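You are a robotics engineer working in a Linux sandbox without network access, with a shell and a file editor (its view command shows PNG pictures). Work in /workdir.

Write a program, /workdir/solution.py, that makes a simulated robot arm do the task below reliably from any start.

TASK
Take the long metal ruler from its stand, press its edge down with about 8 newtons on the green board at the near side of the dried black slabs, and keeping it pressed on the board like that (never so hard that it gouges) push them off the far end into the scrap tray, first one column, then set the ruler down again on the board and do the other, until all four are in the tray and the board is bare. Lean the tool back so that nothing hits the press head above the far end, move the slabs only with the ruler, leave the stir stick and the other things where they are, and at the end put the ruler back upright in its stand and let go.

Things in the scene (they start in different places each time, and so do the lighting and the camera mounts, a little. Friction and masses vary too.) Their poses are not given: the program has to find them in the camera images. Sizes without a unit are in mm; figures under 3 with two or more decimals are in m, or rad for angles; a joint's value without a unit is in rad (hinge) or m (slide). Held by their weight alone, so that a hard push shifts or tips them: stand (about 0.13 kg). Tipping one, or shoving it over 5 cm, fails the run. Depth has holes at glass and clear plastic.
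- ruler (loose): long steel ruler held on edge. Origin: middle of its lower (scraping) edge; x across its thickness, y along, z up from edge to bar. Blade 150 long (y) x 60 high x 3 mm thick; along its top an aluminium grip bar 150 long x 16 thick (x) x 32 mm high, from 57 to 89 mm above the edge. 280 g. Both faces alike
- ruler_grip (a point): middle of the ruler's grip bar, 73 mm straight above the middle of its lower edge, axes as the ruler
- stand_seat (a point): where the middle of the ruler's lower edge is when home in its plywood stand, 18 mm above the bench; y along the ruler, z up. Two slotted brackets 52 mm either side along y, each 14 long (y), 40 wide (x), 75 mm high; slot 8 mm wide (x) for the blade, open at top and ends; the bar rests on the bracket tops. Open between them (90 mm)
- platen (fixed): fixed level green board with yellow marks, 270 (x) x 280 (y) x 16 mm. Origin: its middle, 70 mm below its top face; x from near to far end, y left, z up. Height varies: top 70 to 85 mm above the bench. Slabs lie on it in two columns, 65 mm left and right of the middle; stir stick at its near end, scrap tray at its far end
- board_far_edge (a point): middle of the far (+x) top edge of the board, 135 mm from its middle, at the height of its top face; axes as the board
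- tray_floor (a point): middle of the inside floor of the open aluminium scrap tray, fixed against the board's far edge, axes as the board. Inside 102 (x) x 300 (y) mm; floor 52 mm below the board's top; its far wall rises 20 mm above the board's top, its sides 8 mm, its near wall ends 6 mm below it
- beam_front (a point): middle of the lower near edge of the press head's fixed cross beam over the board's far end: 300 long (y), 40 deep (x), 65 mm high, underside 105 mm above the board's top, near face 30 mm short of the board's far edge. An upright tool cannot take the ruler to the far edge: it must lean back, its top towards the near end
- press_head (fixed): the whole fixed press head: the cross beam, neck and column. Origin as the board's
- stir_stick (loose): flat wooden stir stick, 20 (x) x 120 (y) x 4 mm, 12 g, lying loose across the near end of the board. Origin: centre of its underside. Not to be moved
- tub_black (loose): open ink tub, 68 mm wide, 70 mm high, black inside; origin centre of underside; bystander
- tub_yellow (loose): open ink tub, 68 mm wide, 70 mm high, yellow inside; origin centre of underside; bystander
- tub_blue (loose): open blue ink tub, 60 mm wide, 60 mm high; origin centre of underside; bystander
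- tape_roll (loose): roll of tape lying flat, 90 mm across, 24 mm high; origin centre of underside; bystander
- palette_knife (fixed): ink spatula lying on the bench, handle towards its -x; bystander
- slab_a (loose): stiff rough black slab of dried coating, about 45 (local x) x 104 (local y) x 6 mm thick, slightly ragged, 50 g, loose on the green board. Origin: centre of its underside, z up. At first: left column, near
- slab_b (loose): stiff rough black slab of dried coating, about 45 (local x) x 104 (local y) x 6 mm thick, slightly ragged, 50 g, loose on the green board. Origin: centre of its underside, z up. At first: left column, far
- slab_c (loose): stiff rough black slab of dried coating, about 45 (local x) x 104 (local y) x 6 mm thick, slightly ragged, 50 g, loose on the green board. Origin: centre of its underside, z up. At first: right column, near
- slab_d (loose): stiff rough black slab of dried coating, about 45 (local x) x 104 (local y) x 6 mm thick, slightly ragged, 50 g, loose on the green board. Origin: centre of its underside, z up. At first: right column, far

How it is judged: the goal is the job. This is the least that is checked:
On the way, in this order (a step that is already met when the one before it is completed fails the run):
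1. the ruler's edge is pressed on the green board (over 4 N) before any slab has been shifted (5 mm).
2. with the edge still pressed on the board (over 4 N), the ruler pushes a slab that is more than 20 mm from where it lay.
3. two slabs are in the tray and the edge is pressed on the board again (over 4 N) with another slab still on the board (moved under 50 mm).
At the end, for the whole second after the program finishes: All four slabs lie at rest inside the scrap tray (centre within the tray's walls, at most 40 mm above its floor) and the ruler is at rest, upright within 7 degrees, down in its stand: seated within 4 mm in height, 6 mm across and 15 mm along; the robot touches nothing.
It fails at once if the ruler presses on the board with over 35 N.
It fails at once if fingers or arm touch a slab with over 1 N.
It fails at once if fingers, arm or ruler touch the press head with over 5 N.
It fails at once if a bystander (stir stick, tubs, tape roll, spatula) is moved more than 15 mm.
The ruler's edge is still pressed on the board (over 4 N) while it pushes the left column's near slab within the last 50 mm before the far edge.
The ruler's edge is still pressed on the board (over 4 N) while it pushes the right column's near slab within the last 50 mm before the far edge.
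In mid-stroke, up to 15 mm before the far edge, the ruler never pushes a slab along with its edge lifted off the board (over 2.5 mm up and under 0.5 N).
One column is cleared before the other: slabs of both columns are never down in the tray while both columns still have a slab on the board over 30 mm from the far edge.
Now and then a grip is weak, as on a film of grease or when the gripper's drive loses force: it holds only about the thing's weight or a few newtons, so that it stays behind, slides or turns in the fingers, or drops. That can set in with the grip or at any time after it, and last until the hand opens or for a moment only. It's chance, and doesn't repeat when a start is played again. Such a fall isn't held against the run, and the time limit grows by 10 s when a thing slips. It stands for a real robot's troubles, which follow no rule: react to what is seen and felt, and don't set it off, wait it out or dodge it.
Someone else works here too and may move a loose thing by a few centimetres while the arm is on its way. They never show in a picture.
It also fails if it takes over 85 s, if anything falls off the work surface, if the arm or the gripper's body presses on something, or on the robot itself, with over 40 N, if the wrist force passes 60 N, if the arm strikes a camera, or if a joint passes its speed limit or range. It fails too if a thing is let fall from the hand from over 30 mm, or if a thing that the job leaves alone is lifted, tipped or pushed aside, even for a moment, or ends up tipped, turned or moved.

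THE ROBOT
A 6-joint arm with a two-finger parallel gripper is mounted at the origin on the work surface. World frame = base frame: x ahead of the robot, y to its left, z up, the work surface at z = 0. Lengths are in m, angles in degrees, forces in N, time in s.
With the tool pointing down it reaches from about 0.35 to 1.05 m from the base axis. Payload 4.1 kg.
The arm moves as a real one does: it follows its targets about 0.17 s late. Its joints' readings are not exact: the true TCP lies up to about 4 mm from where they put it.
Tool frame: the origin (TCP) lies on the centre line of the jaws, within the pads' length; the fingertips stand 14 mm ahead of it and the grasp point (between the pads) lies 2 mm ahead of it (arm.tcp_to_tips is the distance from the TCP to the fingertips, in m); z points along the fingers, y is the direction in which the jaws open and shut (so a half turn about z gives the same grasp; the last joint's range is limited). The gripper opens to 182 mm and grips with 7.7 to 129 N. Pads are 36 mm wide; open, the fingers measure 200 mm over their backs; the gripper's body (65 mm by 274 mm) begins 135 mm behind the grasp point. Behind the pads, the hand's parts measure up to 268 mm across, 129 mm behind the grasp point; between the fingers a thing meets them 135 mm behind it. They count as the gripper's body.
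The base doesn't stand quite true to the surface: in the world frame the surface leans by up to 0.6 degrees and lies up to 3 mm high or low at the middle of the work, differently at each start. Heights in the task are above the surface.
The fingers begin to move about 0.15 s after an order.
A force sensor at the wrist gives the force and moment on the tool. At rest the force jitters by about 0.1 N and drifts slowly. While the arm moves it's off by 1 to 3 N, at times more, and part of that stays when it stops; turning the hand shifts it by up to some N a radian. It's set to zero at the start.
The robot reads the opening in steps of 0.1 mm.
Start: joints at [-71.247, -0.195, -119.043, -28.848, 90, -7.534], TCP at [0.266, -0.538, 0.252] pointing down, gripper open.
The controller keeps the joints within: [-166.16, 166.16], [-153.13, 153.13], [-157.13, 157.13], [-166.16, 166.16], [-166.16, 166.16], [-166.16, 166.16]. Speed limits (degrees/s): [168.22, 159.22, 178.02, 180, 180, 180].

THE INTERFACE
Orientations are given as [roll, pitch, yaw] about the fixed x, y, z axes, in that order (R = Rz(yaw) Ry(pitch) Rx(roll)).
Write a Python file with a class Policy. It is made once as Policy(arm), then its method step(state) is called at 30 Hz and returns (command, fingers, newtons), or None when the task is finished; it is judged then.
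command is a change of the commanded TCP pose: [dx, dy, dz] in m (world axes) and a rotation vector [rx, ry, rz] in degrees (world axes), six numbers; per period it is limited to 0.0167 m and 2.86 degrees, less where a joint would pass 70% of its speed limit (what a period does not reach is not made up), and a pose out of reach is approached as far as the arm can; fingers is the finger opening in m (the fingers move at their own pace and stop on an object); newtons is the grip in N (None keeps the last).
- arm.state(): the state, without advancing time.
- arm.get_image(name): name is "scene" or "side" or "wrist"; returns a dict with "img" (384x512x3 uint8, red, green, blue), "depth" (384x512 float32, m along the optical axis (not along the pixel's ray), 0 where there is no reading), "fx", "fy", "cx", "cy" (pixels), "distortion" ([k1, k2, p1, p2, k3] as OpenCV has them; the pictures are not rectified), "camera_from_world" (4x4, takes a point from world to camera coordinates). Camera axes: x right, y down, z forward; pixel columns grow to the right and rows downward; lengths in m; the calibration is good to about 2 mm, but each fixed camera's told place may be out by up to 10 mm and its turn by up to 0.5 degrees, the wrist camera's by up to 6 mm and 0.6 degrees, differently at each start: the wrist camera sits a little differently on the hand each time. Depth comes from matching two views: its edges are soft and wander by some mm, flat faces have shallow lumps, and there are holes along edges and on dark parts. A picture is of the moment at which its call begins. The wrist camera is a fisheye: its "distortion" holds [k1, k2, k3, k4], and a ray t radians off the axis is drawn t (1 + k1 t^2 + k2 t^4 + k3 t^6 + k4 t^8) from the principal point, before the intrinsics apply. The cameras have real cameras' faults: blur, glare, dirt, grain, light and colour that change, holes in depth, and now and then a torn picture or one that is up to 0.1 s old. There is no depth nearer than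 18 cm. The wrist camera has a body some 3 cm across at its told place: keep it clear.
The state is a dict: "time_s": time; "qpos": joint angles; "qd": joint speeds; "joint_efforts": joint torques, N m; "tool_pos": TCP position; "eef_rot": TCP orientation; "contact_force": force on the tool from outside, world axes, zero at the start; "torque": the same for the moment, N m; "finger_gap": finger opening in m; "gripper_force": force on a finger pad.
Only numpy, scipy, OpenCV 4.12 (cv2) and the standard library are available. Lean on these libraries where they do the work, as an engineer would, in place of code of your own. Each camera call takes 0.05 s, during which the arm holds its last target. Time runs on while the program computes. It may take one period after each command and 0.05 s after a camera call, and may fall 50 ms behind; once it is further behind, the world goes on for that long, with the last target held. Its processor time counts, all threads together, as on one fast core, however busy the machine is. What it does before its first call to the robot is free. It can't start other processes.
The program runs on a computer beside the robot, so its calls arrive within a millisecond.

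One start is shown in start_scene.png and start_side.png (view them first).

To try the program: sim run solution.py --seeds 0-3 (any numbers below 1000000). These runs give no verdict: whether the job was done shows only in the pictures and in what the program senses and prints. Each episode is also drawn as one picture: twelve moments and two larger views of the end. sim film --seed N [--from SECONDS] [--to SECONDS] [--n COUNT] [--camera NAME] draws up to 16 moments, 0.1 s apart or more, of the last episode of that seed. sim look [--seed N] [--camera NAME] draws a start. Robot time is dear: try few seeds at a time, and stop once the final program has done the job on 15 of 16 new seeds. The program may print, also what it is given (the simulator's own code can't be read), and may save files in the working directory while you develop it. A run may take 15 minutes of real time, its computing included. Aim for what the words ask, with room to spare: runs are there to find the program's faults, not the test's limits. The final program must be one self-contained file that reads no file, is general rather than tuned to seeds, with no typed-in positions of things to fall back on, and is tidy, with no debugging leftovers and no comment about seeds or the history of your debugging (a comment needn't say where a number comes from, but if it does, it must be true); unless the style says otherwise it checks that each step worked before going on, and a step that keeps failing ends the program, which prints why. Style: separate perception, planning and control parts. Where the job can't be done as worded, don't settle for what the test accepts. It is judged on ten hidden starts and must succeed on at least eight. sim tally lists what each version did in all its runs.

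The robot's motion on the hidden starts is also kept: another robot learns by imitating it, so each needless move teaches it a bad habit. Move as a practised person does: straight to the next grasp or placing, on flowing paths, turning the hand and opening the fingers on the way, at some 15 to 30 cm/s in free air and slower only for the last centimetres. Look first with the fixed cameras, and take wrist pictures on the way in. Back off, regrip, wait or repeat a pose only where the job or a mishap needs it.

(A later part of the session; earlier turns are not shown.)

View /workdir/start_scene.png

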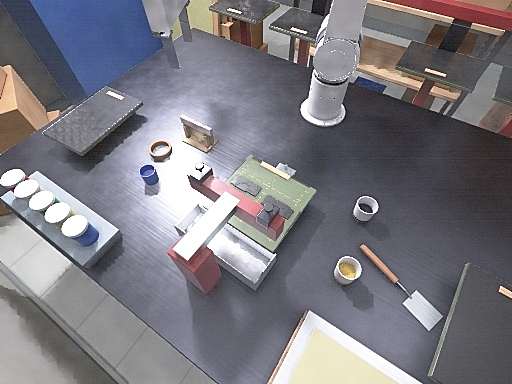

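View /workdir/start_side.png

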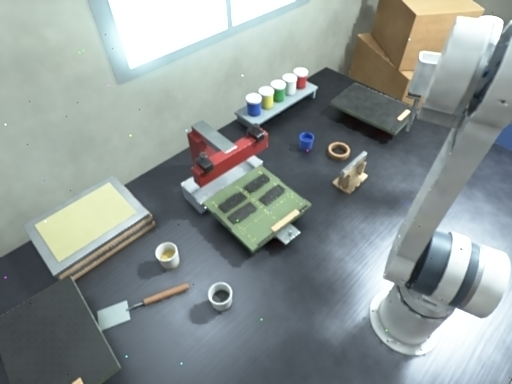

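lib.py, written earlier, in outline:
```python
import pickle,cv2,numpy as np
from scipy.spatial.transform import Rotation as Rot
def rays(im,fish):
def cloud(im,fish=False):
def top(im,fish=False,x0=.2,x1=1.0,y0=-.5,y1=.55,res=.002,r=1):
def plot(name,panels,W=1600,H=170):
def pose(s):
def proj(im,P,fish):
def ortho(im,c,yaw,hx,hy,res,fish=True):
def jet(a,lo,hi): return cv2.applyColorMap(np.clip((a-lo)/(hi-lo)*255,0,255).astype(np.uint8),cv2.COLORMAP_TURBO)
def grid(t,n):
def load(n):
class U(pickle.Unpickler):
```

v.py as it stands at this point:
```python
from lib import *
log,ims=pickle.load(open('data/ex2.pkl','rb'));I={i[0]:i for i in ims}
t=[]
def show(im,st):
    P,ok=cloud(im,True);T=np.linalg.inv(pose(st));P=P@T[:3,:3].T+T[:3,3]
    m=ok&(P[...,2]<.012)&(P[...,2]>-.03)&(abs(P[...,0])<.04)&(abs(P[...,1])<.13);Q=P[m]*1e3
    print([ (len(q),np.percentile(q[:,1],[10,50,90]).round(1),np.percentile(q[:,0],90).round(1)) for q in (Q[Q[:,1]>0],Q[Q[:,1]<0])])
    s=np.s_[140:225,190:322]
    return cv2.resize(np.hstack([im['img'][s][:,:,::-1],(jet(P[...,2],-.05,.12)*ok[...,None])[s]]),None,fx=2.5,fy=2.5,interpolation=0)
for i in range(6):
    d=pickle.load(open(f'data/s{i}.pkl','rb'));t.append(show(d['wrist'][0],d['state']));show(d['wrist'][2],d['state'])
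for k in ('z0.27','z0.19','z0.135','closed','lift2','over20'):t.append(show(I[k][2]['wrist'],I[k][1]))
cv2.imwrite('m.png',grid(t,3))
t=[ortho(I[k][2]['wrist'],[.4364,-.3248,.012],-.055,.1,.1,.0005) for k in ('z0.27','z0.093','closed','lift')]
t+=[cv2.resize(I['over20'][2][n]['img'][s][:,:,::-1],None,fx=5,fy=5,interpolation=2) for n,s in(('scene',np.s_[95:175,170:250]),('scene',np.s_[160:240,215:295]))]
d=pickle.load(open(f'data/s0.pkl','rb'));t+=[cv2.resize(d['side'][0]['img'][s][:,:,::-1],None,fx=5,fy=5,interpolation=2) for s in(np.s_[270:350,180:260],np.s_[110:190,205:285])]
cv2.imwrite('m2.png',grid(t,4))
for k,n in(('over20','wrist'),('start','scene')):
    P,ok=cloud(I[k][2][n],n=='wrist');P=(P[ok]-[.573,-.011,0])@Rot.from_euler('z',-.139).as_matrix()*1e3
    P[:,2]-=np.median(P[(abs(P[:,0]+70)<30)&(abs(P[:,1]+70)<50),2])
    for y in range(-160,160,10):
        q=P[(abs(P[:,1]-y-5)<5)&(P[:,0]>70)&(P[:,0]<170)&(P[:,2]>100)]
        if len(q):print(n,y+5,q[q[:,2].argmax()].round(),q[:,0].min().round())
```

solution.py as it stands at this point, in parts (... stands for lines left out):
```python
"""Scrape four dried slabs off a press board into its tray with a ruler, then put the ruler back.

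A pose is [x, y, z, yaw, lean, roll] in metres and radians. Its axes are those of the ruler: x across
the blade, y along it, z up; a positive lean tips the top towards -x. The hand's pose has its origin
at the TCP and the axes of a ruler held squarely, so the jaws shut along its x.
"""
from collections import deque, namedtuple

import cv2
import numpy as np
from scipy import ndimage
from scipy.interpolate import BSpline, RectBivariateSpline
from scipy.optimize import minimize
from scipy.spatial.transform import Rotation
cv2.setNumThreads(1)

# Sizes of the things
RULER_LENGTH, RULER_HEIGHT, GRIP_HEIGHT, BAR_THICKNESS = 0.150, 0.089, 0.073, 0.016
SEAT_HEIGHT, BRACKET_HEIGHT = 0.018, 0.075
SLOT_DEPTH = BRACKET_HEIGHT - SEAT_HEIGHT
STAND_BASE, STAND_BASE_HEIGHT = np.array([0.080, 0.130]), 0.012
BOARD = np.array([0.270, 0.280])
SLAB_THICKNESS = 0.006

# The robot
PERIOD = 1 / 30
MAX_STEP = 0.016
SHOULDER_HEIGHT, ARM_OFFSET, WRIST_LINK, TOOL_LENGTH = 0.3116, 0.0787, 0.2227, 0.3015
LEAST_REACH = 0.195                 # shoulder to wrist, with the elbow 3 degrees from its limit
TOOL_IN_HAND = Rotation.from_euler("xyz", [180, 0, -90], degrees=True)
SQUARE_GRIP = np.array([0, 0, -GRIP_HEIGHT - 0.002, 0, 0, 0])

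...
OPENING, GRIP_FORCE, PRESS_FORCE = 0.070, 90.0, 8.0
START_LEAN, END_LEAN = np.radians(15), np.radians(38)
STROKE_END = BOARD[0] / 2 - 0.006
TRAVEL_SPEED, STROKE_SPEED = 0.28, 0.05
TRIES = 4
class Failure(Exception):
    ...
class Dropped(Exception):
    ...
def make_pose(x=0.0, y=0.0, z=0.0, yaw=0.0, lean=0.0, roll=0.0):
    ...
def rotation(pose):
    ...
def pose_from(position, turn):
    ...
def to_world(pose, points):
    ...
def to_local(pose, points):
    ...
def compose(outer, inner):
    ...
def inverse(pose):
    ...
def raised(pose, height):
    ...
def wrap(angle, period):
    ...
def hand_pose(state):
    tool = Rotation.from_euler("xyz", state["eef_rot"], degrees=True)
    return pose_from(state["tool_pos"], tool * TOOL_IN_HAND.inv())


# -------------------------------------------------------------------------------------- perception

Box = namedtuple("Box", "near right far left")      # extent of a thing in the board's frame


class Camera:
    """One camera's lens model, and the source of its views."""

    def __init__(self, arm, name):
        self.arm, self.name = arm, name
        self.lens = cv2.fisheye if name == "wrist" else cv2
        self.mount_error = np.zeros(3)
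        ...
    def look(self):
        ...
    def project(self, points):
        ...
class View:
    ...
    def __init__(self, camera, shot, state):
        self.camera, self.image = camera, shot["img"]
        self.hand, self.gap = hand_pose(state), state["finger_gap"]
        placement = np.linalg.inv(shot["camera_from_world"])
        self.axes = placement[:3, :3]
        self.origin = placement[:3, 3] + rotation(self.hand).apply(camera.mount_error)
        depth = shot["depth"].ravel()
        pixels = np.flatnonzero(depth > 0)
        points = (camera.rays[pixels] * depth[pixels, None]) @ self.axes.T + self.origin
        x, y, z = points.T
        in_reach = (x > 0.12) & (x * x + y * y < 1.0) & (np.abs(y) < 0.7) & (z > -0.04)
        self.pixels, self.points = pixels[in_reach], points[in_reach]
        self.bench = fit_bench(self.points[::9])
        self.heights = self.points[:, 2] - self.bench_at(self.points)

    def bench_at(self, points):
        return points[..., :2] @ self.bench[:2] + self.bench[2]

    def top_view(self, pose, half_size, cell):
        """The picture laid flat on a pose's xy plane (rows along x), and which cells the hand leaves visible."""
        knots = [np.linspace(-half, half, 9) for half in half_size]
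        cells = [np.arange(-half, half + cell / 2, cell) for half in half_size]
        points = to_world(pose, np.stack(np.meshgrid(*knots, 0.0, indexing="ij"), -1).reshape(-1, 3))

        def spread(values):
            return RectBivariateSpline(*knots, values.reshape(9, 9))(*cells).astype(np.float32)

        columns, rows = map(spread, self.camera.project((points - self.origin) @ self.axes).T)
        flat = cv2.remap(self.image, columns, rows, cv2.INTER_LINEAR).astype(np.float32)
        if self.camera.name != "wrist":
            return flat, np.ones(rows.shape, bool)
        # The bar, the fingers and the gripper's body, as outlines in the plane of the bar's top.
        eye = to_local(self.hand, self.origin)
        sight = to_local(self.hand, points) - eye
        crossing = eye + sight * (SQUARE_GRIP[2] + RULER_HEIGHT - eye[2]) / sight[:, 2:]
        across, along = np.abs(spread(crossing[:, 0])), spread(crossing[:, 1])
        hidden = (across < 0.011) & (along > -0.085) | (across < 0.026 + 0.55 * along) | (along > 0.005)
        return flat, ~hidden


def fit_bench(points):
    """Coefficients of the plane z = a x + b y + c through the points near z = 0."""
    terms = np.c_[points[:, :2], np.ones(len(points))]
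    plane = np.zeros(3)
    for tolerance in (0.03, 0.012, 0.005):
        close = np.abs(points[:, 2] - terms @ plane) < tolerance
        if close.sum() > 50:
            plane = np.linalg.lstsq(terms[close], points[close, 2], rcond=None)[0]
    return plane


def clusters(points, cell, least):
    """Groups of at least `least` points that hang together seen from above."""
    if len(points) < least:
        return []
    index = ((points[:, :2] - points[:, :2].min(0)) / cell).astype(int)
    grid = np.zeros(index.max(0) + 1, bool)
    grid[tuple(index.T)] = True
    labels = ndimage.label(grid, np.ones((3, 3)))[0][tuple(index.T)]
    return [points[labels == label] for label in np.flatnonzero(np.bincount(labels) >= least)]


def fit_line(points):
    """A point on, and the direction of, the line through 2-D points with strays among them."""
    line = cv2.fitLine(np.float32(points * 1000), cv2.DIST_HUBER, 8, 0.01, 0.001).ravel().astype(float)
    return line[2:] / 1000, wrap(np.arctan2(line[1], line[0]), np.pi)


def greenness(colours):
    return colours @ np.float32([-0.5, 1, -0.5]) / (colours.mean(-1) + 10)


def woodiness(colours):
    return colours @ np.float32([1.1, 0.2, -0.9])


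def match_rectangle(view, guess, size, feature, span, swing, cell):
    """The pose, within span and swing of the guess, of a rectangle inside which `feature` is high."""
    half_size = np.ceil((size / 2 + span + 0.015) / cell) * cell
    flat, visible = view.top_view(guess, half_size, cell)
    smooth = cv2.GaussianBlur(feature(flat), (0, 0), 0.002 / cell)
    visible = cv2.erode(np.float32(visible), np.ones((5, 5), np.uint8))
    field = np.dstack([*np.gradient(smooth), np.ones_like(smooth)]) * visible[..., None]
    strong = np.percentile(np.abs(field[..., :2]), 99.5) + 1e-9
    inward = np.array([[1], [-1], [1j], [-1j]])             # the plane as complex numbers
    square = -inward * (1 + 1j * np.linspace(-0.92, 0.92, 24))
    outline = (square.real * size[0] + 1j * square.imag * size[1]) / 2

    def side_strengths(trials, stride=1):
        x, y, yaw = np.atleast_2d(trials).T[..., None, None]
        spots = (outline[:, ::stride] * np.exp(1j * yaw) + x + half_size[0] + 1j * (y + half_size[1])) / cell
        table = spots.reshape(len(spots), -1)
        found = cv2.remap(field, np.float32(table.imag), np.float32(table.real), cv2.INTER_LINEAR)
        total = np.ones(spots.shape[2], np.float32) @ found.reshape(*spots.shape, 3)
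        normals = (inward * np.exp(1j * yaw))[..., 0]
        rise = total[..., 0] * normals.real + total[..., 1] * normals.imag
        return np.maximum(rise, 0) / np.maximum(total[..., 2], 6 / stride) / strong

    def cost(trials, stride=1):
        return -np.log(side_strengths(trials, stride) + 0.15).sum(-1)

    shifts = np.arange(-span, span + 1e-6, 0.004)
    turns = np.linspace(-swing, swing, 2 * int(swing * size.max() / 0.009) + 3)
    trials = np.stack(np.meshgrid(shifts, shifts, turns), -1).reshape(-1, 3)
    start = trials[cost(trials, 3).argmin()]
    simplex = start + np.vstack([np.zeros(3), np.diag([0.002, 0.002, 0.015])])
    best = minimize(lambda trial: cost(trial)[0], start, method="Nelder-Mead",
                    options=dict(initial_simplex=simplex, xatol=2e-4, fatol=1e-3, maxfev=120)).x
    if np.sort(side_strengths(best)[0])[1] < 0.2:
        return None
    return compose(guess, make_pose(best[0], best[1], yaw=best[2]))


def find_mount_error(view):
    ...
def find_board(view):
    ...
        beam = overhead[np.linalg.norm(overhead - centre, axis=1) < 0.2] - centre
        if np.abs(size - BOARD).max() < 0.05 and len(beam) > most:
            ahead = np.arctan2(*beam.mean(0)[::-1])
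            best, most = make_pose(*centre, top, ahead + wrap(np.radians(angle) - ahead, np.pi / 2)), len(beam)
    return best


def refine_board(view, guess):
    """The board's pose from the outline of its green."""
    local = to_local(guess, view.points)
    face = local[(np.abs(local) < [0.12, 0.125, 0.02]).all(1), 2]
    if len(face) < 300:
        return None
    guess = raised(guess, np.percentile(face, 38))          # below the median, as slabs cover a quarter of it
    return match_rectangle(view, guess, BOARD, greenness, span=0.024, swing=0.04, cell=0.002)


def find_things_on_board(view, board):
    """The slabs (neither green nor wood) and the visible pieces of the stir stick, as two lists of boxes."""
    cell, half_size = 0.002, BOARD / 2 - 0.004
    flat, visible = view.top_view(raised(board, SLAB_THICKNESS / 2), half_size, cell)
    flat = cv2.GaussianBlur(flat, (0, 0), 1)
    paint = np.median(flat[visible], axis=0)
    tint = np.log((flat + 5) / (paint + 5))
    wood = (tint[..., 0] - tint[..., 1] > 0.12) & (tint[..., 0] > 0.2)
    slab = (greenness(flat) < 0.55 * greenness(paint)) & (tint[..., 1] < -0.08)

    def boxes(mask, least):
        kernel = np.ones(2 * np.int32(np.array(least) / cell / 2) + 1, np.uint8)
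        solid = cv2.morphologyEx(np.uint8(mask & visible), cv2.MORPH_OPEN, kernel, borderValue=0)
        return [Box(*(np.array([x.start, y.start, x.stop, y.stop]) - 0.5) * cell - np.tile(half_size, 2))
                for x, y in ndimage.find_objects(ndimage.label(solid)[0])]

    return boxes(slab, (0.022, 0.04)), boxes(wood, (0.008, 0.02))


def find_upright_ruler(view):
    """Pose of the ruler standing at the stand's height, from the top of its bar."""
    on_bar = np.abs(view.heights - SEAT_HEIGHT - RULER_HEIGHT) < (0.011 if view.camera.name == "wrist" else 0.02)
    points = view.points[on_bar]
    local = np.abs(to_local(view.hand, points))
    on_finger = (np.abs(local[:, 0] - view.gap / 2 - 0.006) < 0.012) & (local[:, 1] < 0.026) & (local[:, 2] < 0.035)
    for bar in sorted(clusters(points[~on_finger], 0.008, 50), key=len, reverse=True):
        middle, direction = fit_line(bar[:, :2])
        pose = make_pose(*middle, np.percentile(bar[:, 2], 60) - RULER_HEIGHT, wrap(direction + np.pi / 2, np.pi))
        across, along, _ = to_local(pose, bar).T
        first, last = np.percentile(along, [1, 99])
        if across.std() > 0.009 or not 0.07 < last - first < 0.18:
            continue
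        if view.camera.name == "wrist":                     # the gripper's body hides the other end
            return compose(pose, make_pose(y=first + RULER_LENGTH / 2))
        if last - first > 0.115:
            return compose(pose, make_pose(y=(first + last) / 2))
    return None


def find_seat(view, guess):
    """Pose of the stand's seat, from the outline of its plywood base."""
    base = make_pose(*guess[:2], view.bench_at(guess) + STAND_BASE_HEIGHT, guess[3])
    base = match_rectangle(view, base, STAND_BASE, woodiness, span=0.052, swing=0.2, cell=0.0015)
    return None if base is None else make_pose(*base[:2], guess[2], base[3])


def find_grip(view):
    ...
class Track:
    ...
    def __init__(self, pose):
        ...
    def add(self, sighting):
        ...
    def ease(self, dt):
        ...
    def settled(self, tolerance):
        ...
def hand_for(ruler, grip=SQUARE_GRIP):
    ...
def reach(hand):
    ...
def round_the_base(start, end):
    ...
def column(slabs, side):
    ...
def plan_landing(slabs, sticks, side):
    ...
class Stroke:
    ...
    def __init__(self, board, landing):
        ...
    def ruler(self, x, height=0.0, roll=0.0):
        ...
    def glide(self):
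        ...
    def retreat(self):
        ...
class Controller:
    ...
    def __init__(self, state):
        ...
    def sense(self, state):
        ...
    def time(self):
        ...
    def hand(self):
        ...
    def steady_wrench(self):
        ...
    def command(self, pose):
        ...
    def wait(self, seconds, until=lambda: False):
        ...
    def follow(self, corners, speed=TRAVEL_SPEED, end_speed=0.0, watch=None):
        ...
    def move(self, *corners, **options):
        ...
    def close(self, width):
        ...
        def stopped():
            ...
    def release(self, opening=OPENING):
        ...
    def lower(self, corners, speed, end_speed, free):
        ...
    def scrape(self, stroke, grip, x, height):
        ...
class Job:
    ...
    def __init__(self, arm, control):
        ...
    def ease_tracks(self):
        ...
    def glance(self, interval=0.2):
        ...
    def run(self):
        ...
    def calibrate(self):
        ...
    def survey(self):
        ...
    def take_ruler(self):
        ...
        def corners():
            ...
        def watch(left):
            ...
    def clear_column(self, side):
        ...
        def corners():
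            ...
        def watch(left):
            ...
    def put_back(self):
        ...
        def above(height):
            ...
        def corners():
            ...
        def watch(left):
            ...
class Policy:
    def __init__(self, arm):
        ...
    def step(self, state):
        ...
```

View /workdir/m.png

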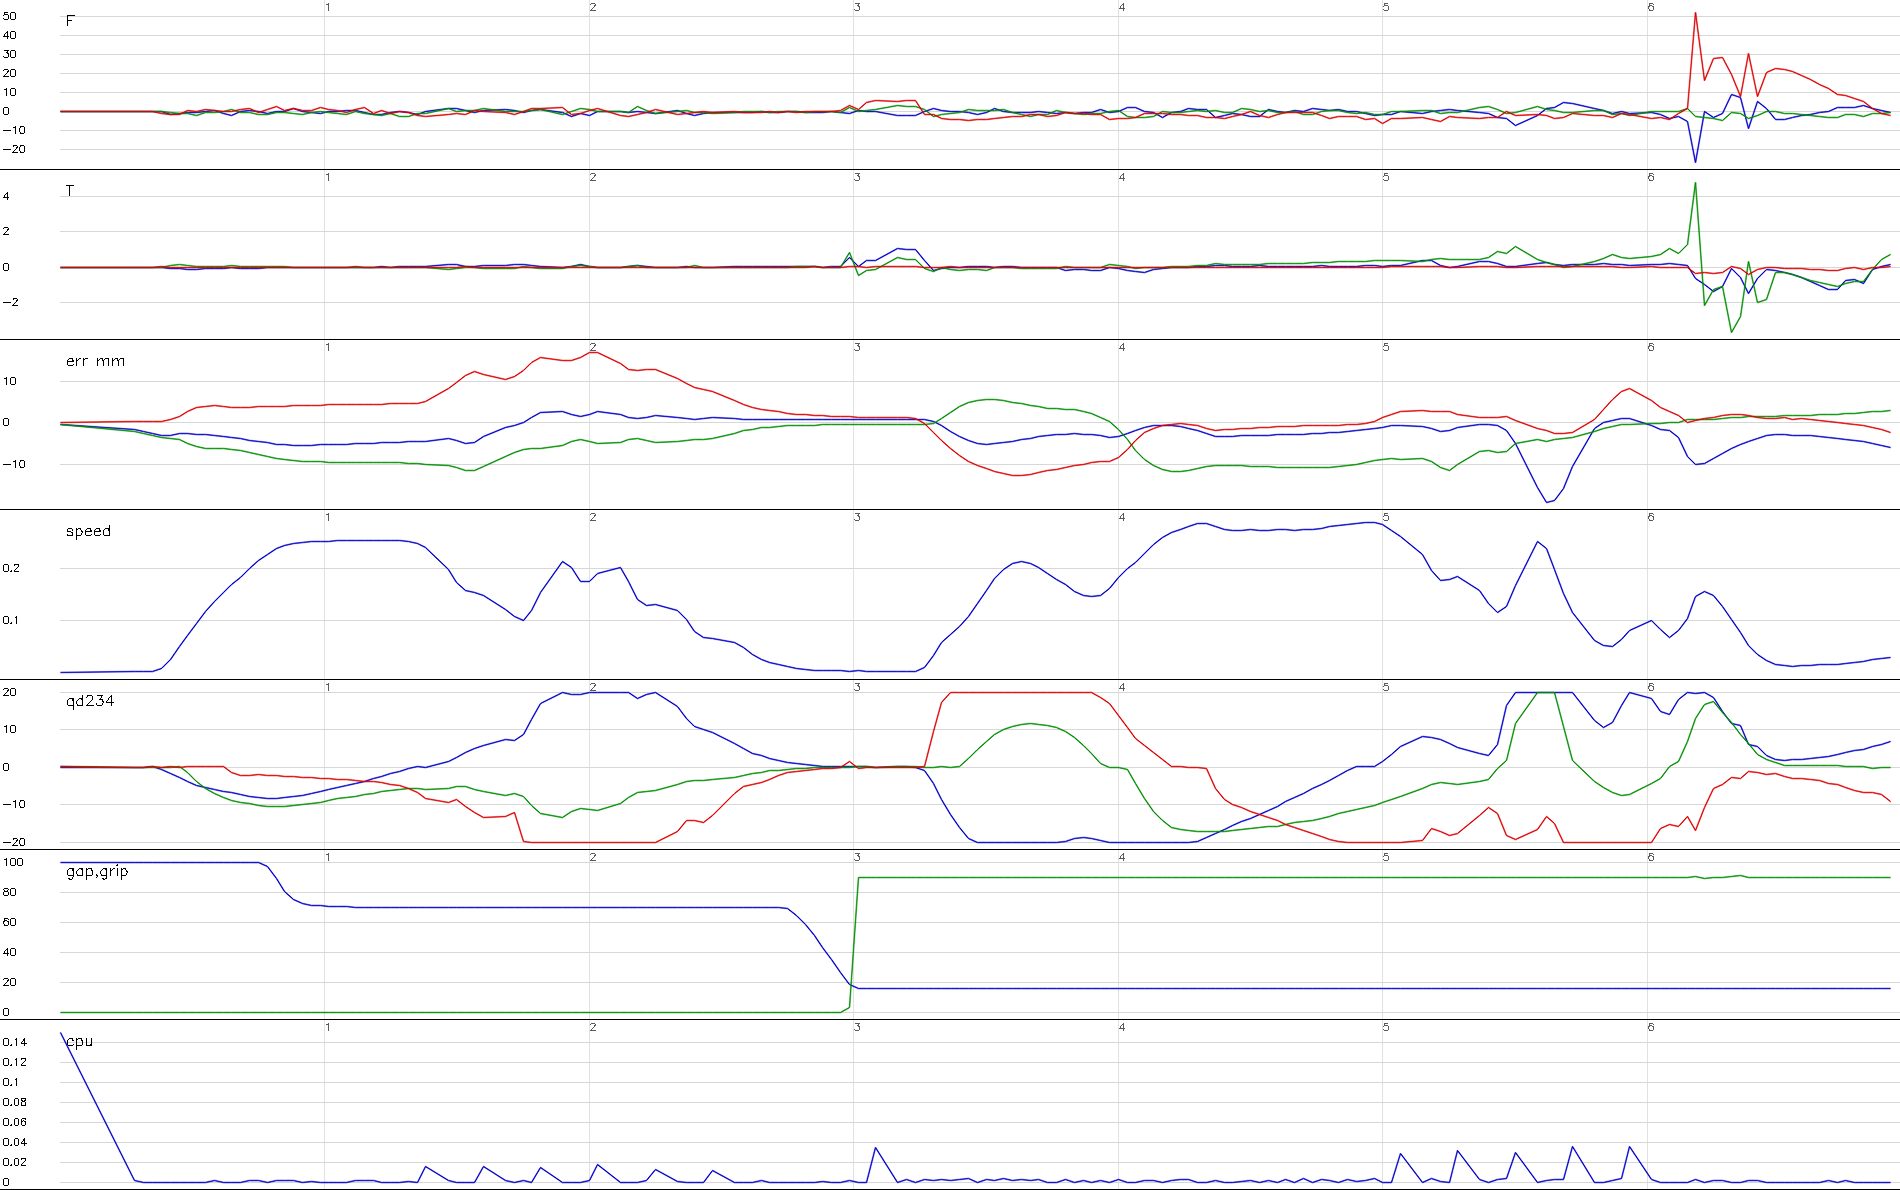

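```bash
cd /workdir; cat >> lib.py <<'E'
class Fake:
    def state(s):return s.st
    def get_image(s,n):return s.im
_c={}
def view(st,n,im,err=np.zeros(3)):
    import solution as S
    c=_c.setdefault(n,S.Camera(Fake(),n));c.arm.st=st;c.arm.im=im
    if n=='wrist':c.mount_error=err
    v=c.look();v.t=st['time_s'];v.name=n;v.shot=im;return v
def views(L,t0=0,t1=999,names=('wrist','side','scene')):
    err=np.median([e[4] for e in L if e[0]=='call' and e[2]=='find_mount_error' and e[4] is not None],axis=0)
    return [view(*e[1:],err) for e in L if e[0]=='img' and t0<=e[1]['time_s']<=t1 and e[2] in names]
def ff(r): return None if r is None else np.r_[r[:3]*1e3,np.degrees(r[3:])].round(1)
E
cat > v.py <<'E'
from lib import *
import solution as S
L=load(2);t=[]
def show(v,b):
    fl,vis=v.top_view(b,np.array([.17,.17]),.001);a=fl[:,:,::-1].astype(np.uint8).copy();cv2.rectangle(a,(30,35),(310,305),(0,0,255));t.append(a);t.append(jet(S.greenness(fl),-.1,.4)*vis[...,None])
for v in views(L,5):show(v,S.make_pose(.568,-.018,.0844,-.137))
for i in range(6):
    d=pickle.load(open(f'data/s{i}.pkl','rb'));v=view(d['state'],'side',d['side'][0]);b=S.find_board(v);b2=S.refine_board(v,b);print(ff(b),ff(b2));show(v,b2)
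cv2.imwrite('m.png',grid(t,6))
E
python3 v.py
```

View /workdir/m.png

```text
[582.3 -22.9  59.5 -10.1   0.    0. ] [573.1  -9.1  59.3 -10.1  -0.    0. ]
[577.5  42.3  68.5   9.2   0.    0. ] [568.5  53.8  68.4   8.5  -0.    0. ]
[588.5  -9.5  78.2  -7.9   0.    0. ] [575.4   0.4  78.1  -7.9  -0.    0. ]
[567.4 -28.4  80.8   1.6   0.    0. ] [554.3 -12.7  80.8   3.   -0.    0. ]
[591.4   3.6  84.9  -8.4   0.    0. ] [583.5  18.9  85.2  -8.4  -0.    0. ]
[591.7  35.5  80.1  -4.7   0.    0. ] [577.1  32.1  80.   -4.2  -0.    0. ]
```

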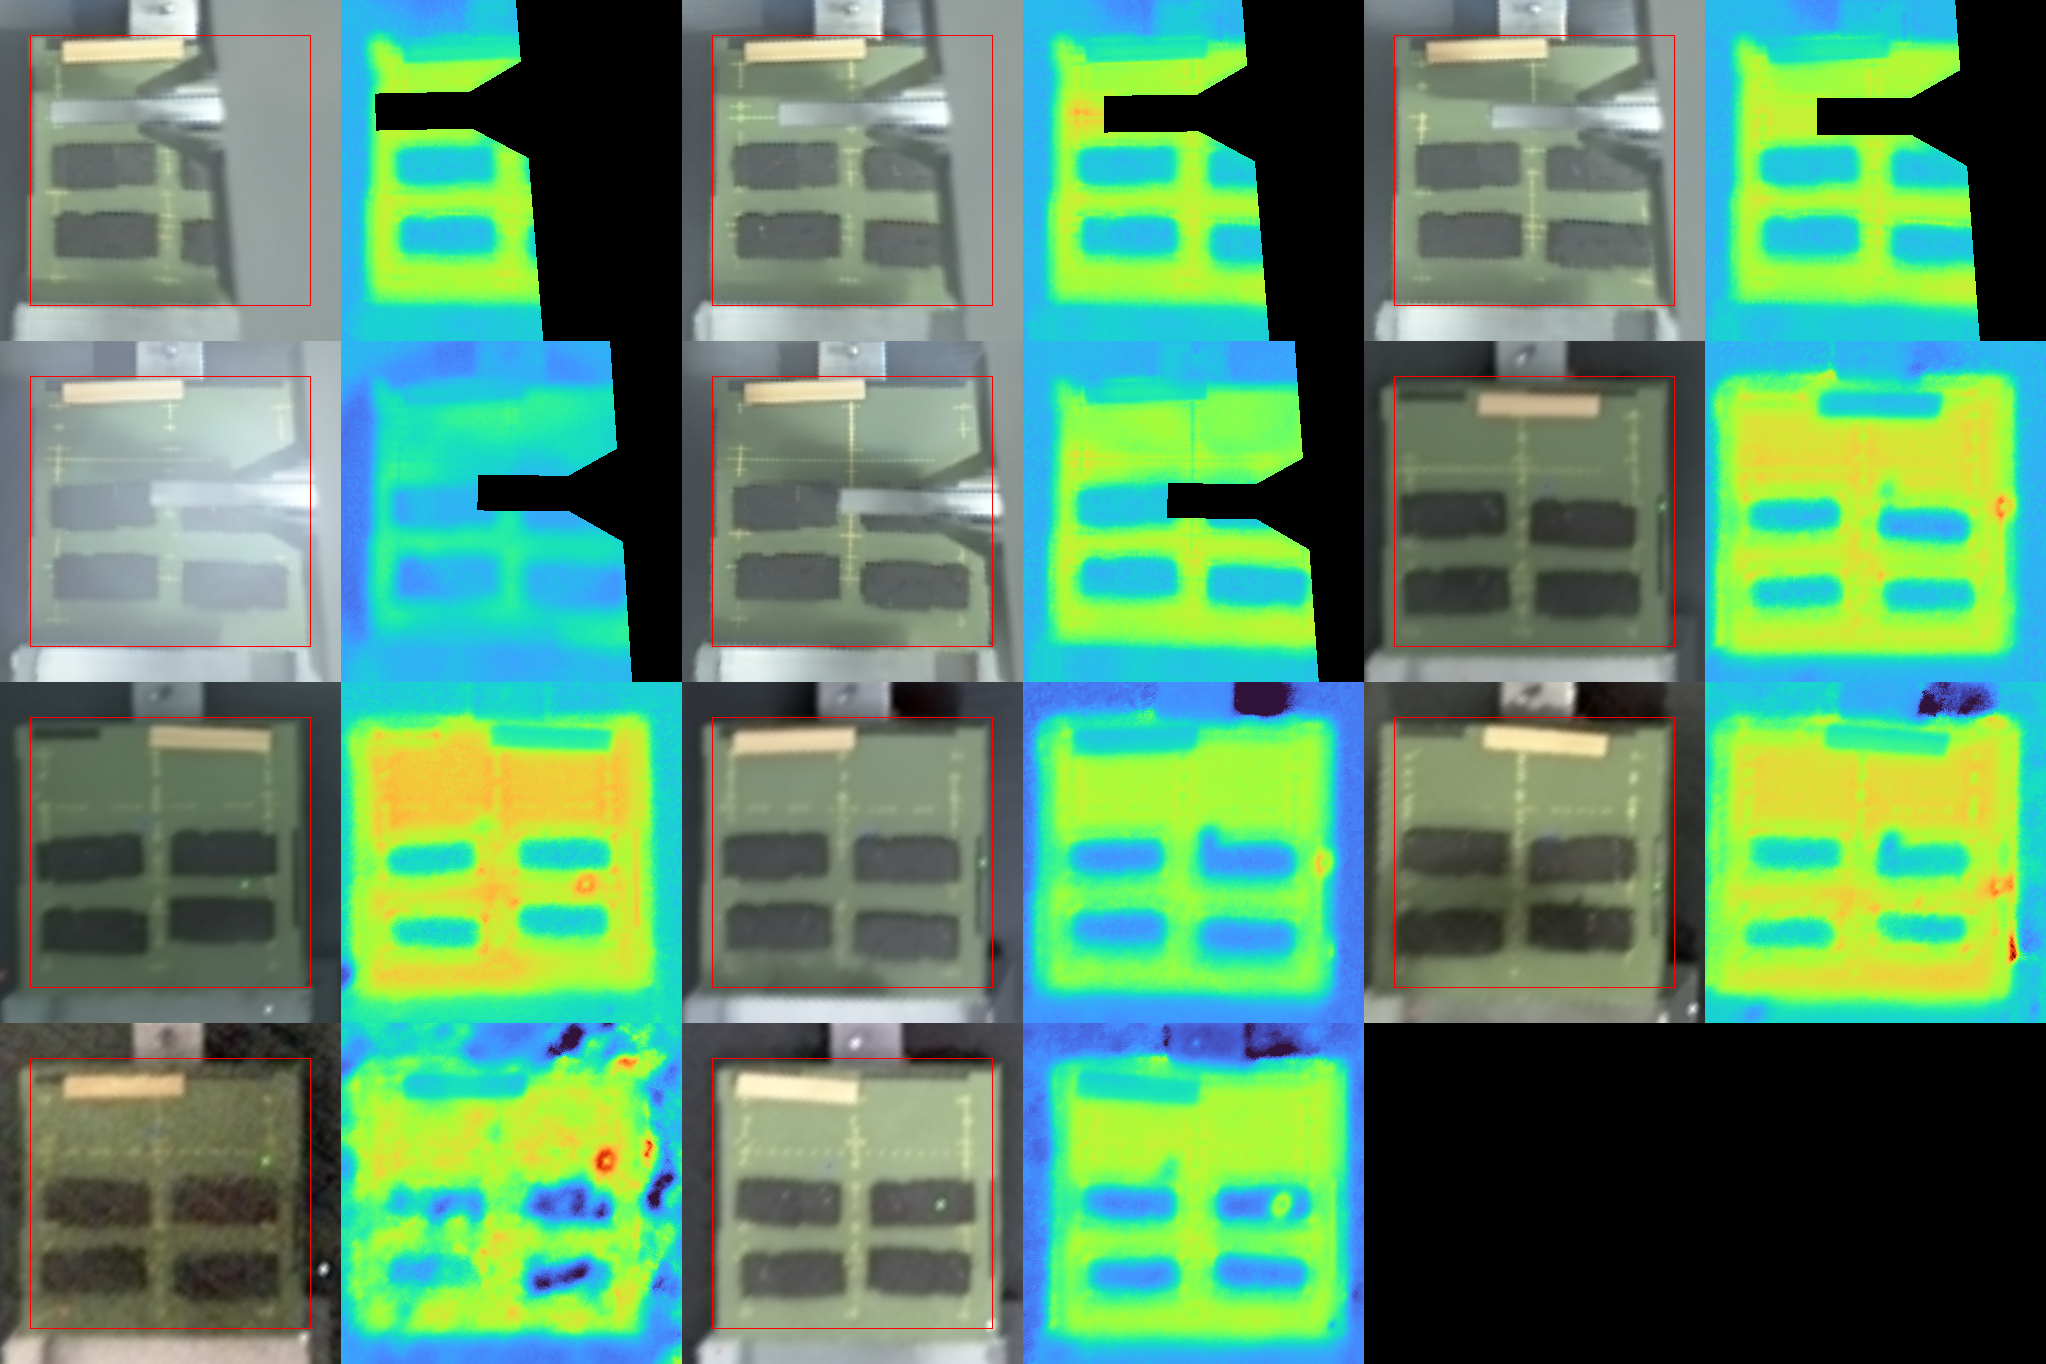

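```bash
cd /workdir; cat > ed.py <<'E'
import re
def rep(a,b):
    s=open('solution.py').read();assert s.count(a)==1,(s.count(a),a);open('solution.py','w').write(s.replace(a,b))
def between(a,b,new):
    s=open('solution.py').read();assert s.count(a)==1,(s.count(a),a);i=s.index(a);j=s.index(b,i+1);open('solution.py','w').write(s[:i]+new+s[j:])
E
cat > e1.py <<'E'
from ed import *
rep('''Box = namedtuple("Box", "near right far left")      # extent of a thing in the board's frame


''','')
rep('import deque, namedtuple','import deque')
rep('''BOARD = np.array([0.270, 0.280])
SLAB_THICKNESS = 0.006''','''BOARD = np.array([0.270, 0.280])
SLAB, SLAB_THICKNESS = np.array([0.045, 0.104]), 0.006

# Weights of red, green and blue that bring out the board's paint and bare wood
GREEN, WOOD = np.float32([-0.5, 1, -0.5]), np.float32([1.0, 0.3, -0.7])''')
rep('''    def top_view(self, pose, half_size, cell):
        """The picture laid flat on a pose's xy plane (rows along x), and which cells the hand leaves visible."""''','''    def mask(self, chosen):
        """An image that is 1 at the chosen points."""
        image = np.zeros(self.image.shape[:2], np.float32)
        image.flat[self.pixels[chosen]] = 1
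        return image

    def top_view(self, image, pose, half_size, cell):
        """An image laid flat on a pose's xy plane (rows along x), and which cells the hand leaves visible."""''')
rep('cv2.remap(self.image, columns','cv2.remap(image, columns')
between('def greenness','def match_rectangle','''def greenness(colours):
    return colours @ GREEN / (colours.mean(-1) + 10)


''')
rep('def match_rectangle(view, guess, size, feature,','def match_rectangle(view, image, guess, size,')
rep('inside which `feature` is high','that is bright in a one-channel image')
rep('view.top_view(guess, half_size','view.top_view(image, guess, half_size')
rep('GaussianBlur(feature(flat)','GaussianBlur(flat')
rep('match_rectangle(view, base, STAND_BASE, woodiness,','match_rectangle(view, view.image @ WOOD, base, STAND_BASE,')
between('def refine_board','def find_upright_ruler','''def refine_board(view, guess):
    """The board's pose from its outline: in depth from close by, in colour from afar."""
    local = to_local(guess, view.points)
    face = local[(np.abs(local) < [0.12, 0.125, 0.02]).all(1)]
    if len(face) < 300:
        return None
    plane = fit_plane(face, (0.03, 0.004, 0.0025, 0.002))
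    if view.camera.name == "wrist":
        image = view.mask(np.abs(local[:, 2] - local[:, :2] @ plane[:2] - plane[2] - 0.006) < 0.010)
    else:
        image = view.image @ GREEN
    return match_rectangle(view, image, raised(guess, plane[2]), BOARD, span=0.028, swing=0.04, cell=0.002)


def find_slabs(view, board):
    """Centres, in the board's frame, of the slabs in plain sight: colourless, and darker than all round them."""
    cell, half_size = 0.002, BOARD / 2 + 0.001
    flat, visible = view.top_view(view.image, raised(board, SLAB_THICKNESS / 2), half_size, cell)
    weighted = np.dstack([flat, np.ones_like(visible, np.float32)]) * visible[..., None]

    def mean_colour(size, offset=(0, 0)):
        kernel = tuple(2 * int(length / cell / 2) + 1 for length in size[::-1])
        mean = cv2.blur(weighted, kernel, borderType=cv2.BORDER_CONSTANT)
        mean = np.roll(mean, -np.int32(np.round(np.array(offset) / cell)), (0, 1))
        return mean[..., :3] / np.maximum(mean[..., 3:], 0.2), mean[..., 3]

    inside, seen = mean_colour(SLAB)
    rim = 0.010
    borders = [mean_colour(np.where(axis, rim, SLAB), sign * axis * (SLAB + rim) / 2)[0]
               for axis in np.eye(2) for sign in (-1, 1)]
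    contrasts = np.array([np.log((border[..., 1] + 5) / (inside[..., 1] + 5)) for border in borders])
    colourless = greenness(mean_colour(SLAB * 0.6)[0]) < greenness(np.mean(borders, axis=0)) - 0.03
    score = contrasts.mean(0)
    peaks = (score == ndimage.maximum_filter(score, np.int32(1.5 * SLAB / cell))) & (score > 0.12)
    peaks &= colourless & (contrasts.min(0) > 0.05) & (seen > 0.75)
    return list(np.argwhere(peaks) * cell - half_size)


def find_stick(view, board):
    """How far up the board the stir stick reaches, as an x in the board's frame."""
    cell = 0.002
    flat, visible = view.top_view(view.image, board, BOARD / 2, cell)
    tint = np.log((flat + 5) / (np.median(flat[visible], axis=0) + 5))
    wood = visible & (tint[..., 0] - tint[..., 1] > 0.07) & (tint[..., 0] > 0.25)
    wood = ndimage.binary_opening(wood[:len(wood) // 3], np.ones((4, 12)))
    return np.flatnonzero(wood.any(1)).max(initial=0) * cell - BOARD[0] / 2


''')
between('def fit_bench','def clusters','''def fit_plane(points, tolerances):
    """Coefficients of z = a x + b y + c, closing in from z = 0 on the points within each tolerance in turn."""
    terms = np.c_[points[:, :2], np.ones(len(points))]
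    plane = np.zeros(3)
    for tolerance in tolerances:
        close = np.abs(points[:, 2] - terms @ plane) < tolerance
        if close.sum() > 50:
            plane = np.linalg.lstsq(terms[close], points[close, 2], rcond=None)[0]
    return plane


''')
rep('fit_bench(self.points[::9])','fit_plane(self.points[::9], (0.03, 0.012, 0.005))')
E
python3 e1.py; cat > v.py <<'E'
from lib import *
import solution as S
L=load(2);t=[]
def show(v,g):
    b=S.refine_board(v,g)
    if b is None:print(None);return
    sl=S.find_slabs(v,b);print(ff(b),(np.array(sl)*1e3).round().tolist(),round(S.find_stick(v,b)*1e3))
    fl,vis=v.top_view(v.image,b,np.array([.17,.17]),.001);a=fl[:,:,::-1].astype(np.uint8).copy();cv2.rectangle(a,(30,35),(310,305),(0,0,255));t.append(a)
    for x,y in sl:cv2.rectangle(a,(int(170+y*1e3-52),int(170+x*1e3-22)),(int(170+y*1e3+52),int(170+x*1e3+23)),(0,255,255))
for v in views(L,5):show(v,S.make_pose(.577,-.01,.076,-.125))
for i in pickle.load(open('data/ex2.pkl','rb'))[1][-3:]:show(view(i[1],'wrist',i[2]['wrist'],v.camera.mount_error),S.make_pose(.577,-.01,.076,-.125))
for i in range(6):
    d=pickle.load(open(f'data/s{i}.pkl','rb'));v=view(d['state'],'side',d['side'][0]);show(v,S.find_board(v))
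cv2.imwrite('m.png',grid(t,5))
E
python3 v.py
```

View /workdir/m.png

```text
[569.8 -17.1  84.5  -8.2  -0.    0. ] [[-8.0, -69.0], [62.0, -65.0]] -111
[570.4 -16.2  84.9  -7.7  -0.    0. ] [[-8.0, -69.0], [60.0, -65.0]] -113
[570.5 -16.5  84.9  -8.3  -0.    0. ] [[-8.0, -67.0], [60.0, -65.0]] -111
[571.3 -16.5  85.   -8.4  -0.    0. ] [[62.0, -65.0]] -113
[571.5 -16.3  85.   -8.3  -0.    0. ] [[-10.0, -69.0], [60.0, -65.0], [68.0, 59.0]] -111
[568.5 -19.1  85.  -10.8  -0.    0. ] [[-8.0, 65.0], [-4.0, -65.0], [64.0, -59.0], [68.0, 69.0]] -107
[569.5 -18.2  85.6  -9.4  -0.    0. ] [[-8.0, -67.0], [62.0, -61.0], [68.0, 65.0]] -109
[569.3 -18.2  85.3  -9.5  -0.    0. ] [[-8.0, -65.0], [62.0, -61.0], [68.0, 65.0]] -107
[575.  -17.5  60.4 -10.7  -0.    0. ] [[-2.0, -71.0], [6.0, 57.0], [74.0, -67.0], [76.0, 63.0]] -97
[573.3  45.5  69.2   8.8  -0.    0. ] [[-4.0, 65.0], [0.0, -69.0], [62.0, 61.0], [74.0, -63.0]] -103
[579.1  -6.2  79.5  -9.3  -0.    0. ] [[-2.0, -67.0], [-2.0, 63.0], [68.0, -63.0], [74.0, 63.0]] -101
[565.5 -22.4  82.    1.9  -0.    0. ] [[-12.0, -63.0], [-6.0, 59.0], [60.0, 59.0], [68.0, -69.0]] -109
[585.3   9.9  86.3  -8.4  -0.    0. ] [[2.0, 65.0], [4.0, -61.0], [72.0, -65.0], [78.0, 67.0]] -93
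[584.9  38.1  81.3  -4.7  -0.    0. ] [[-2.0, 65.0], [0.0, -67.0], [68.0, 63.0], [70.0, -63.0]] -99
```

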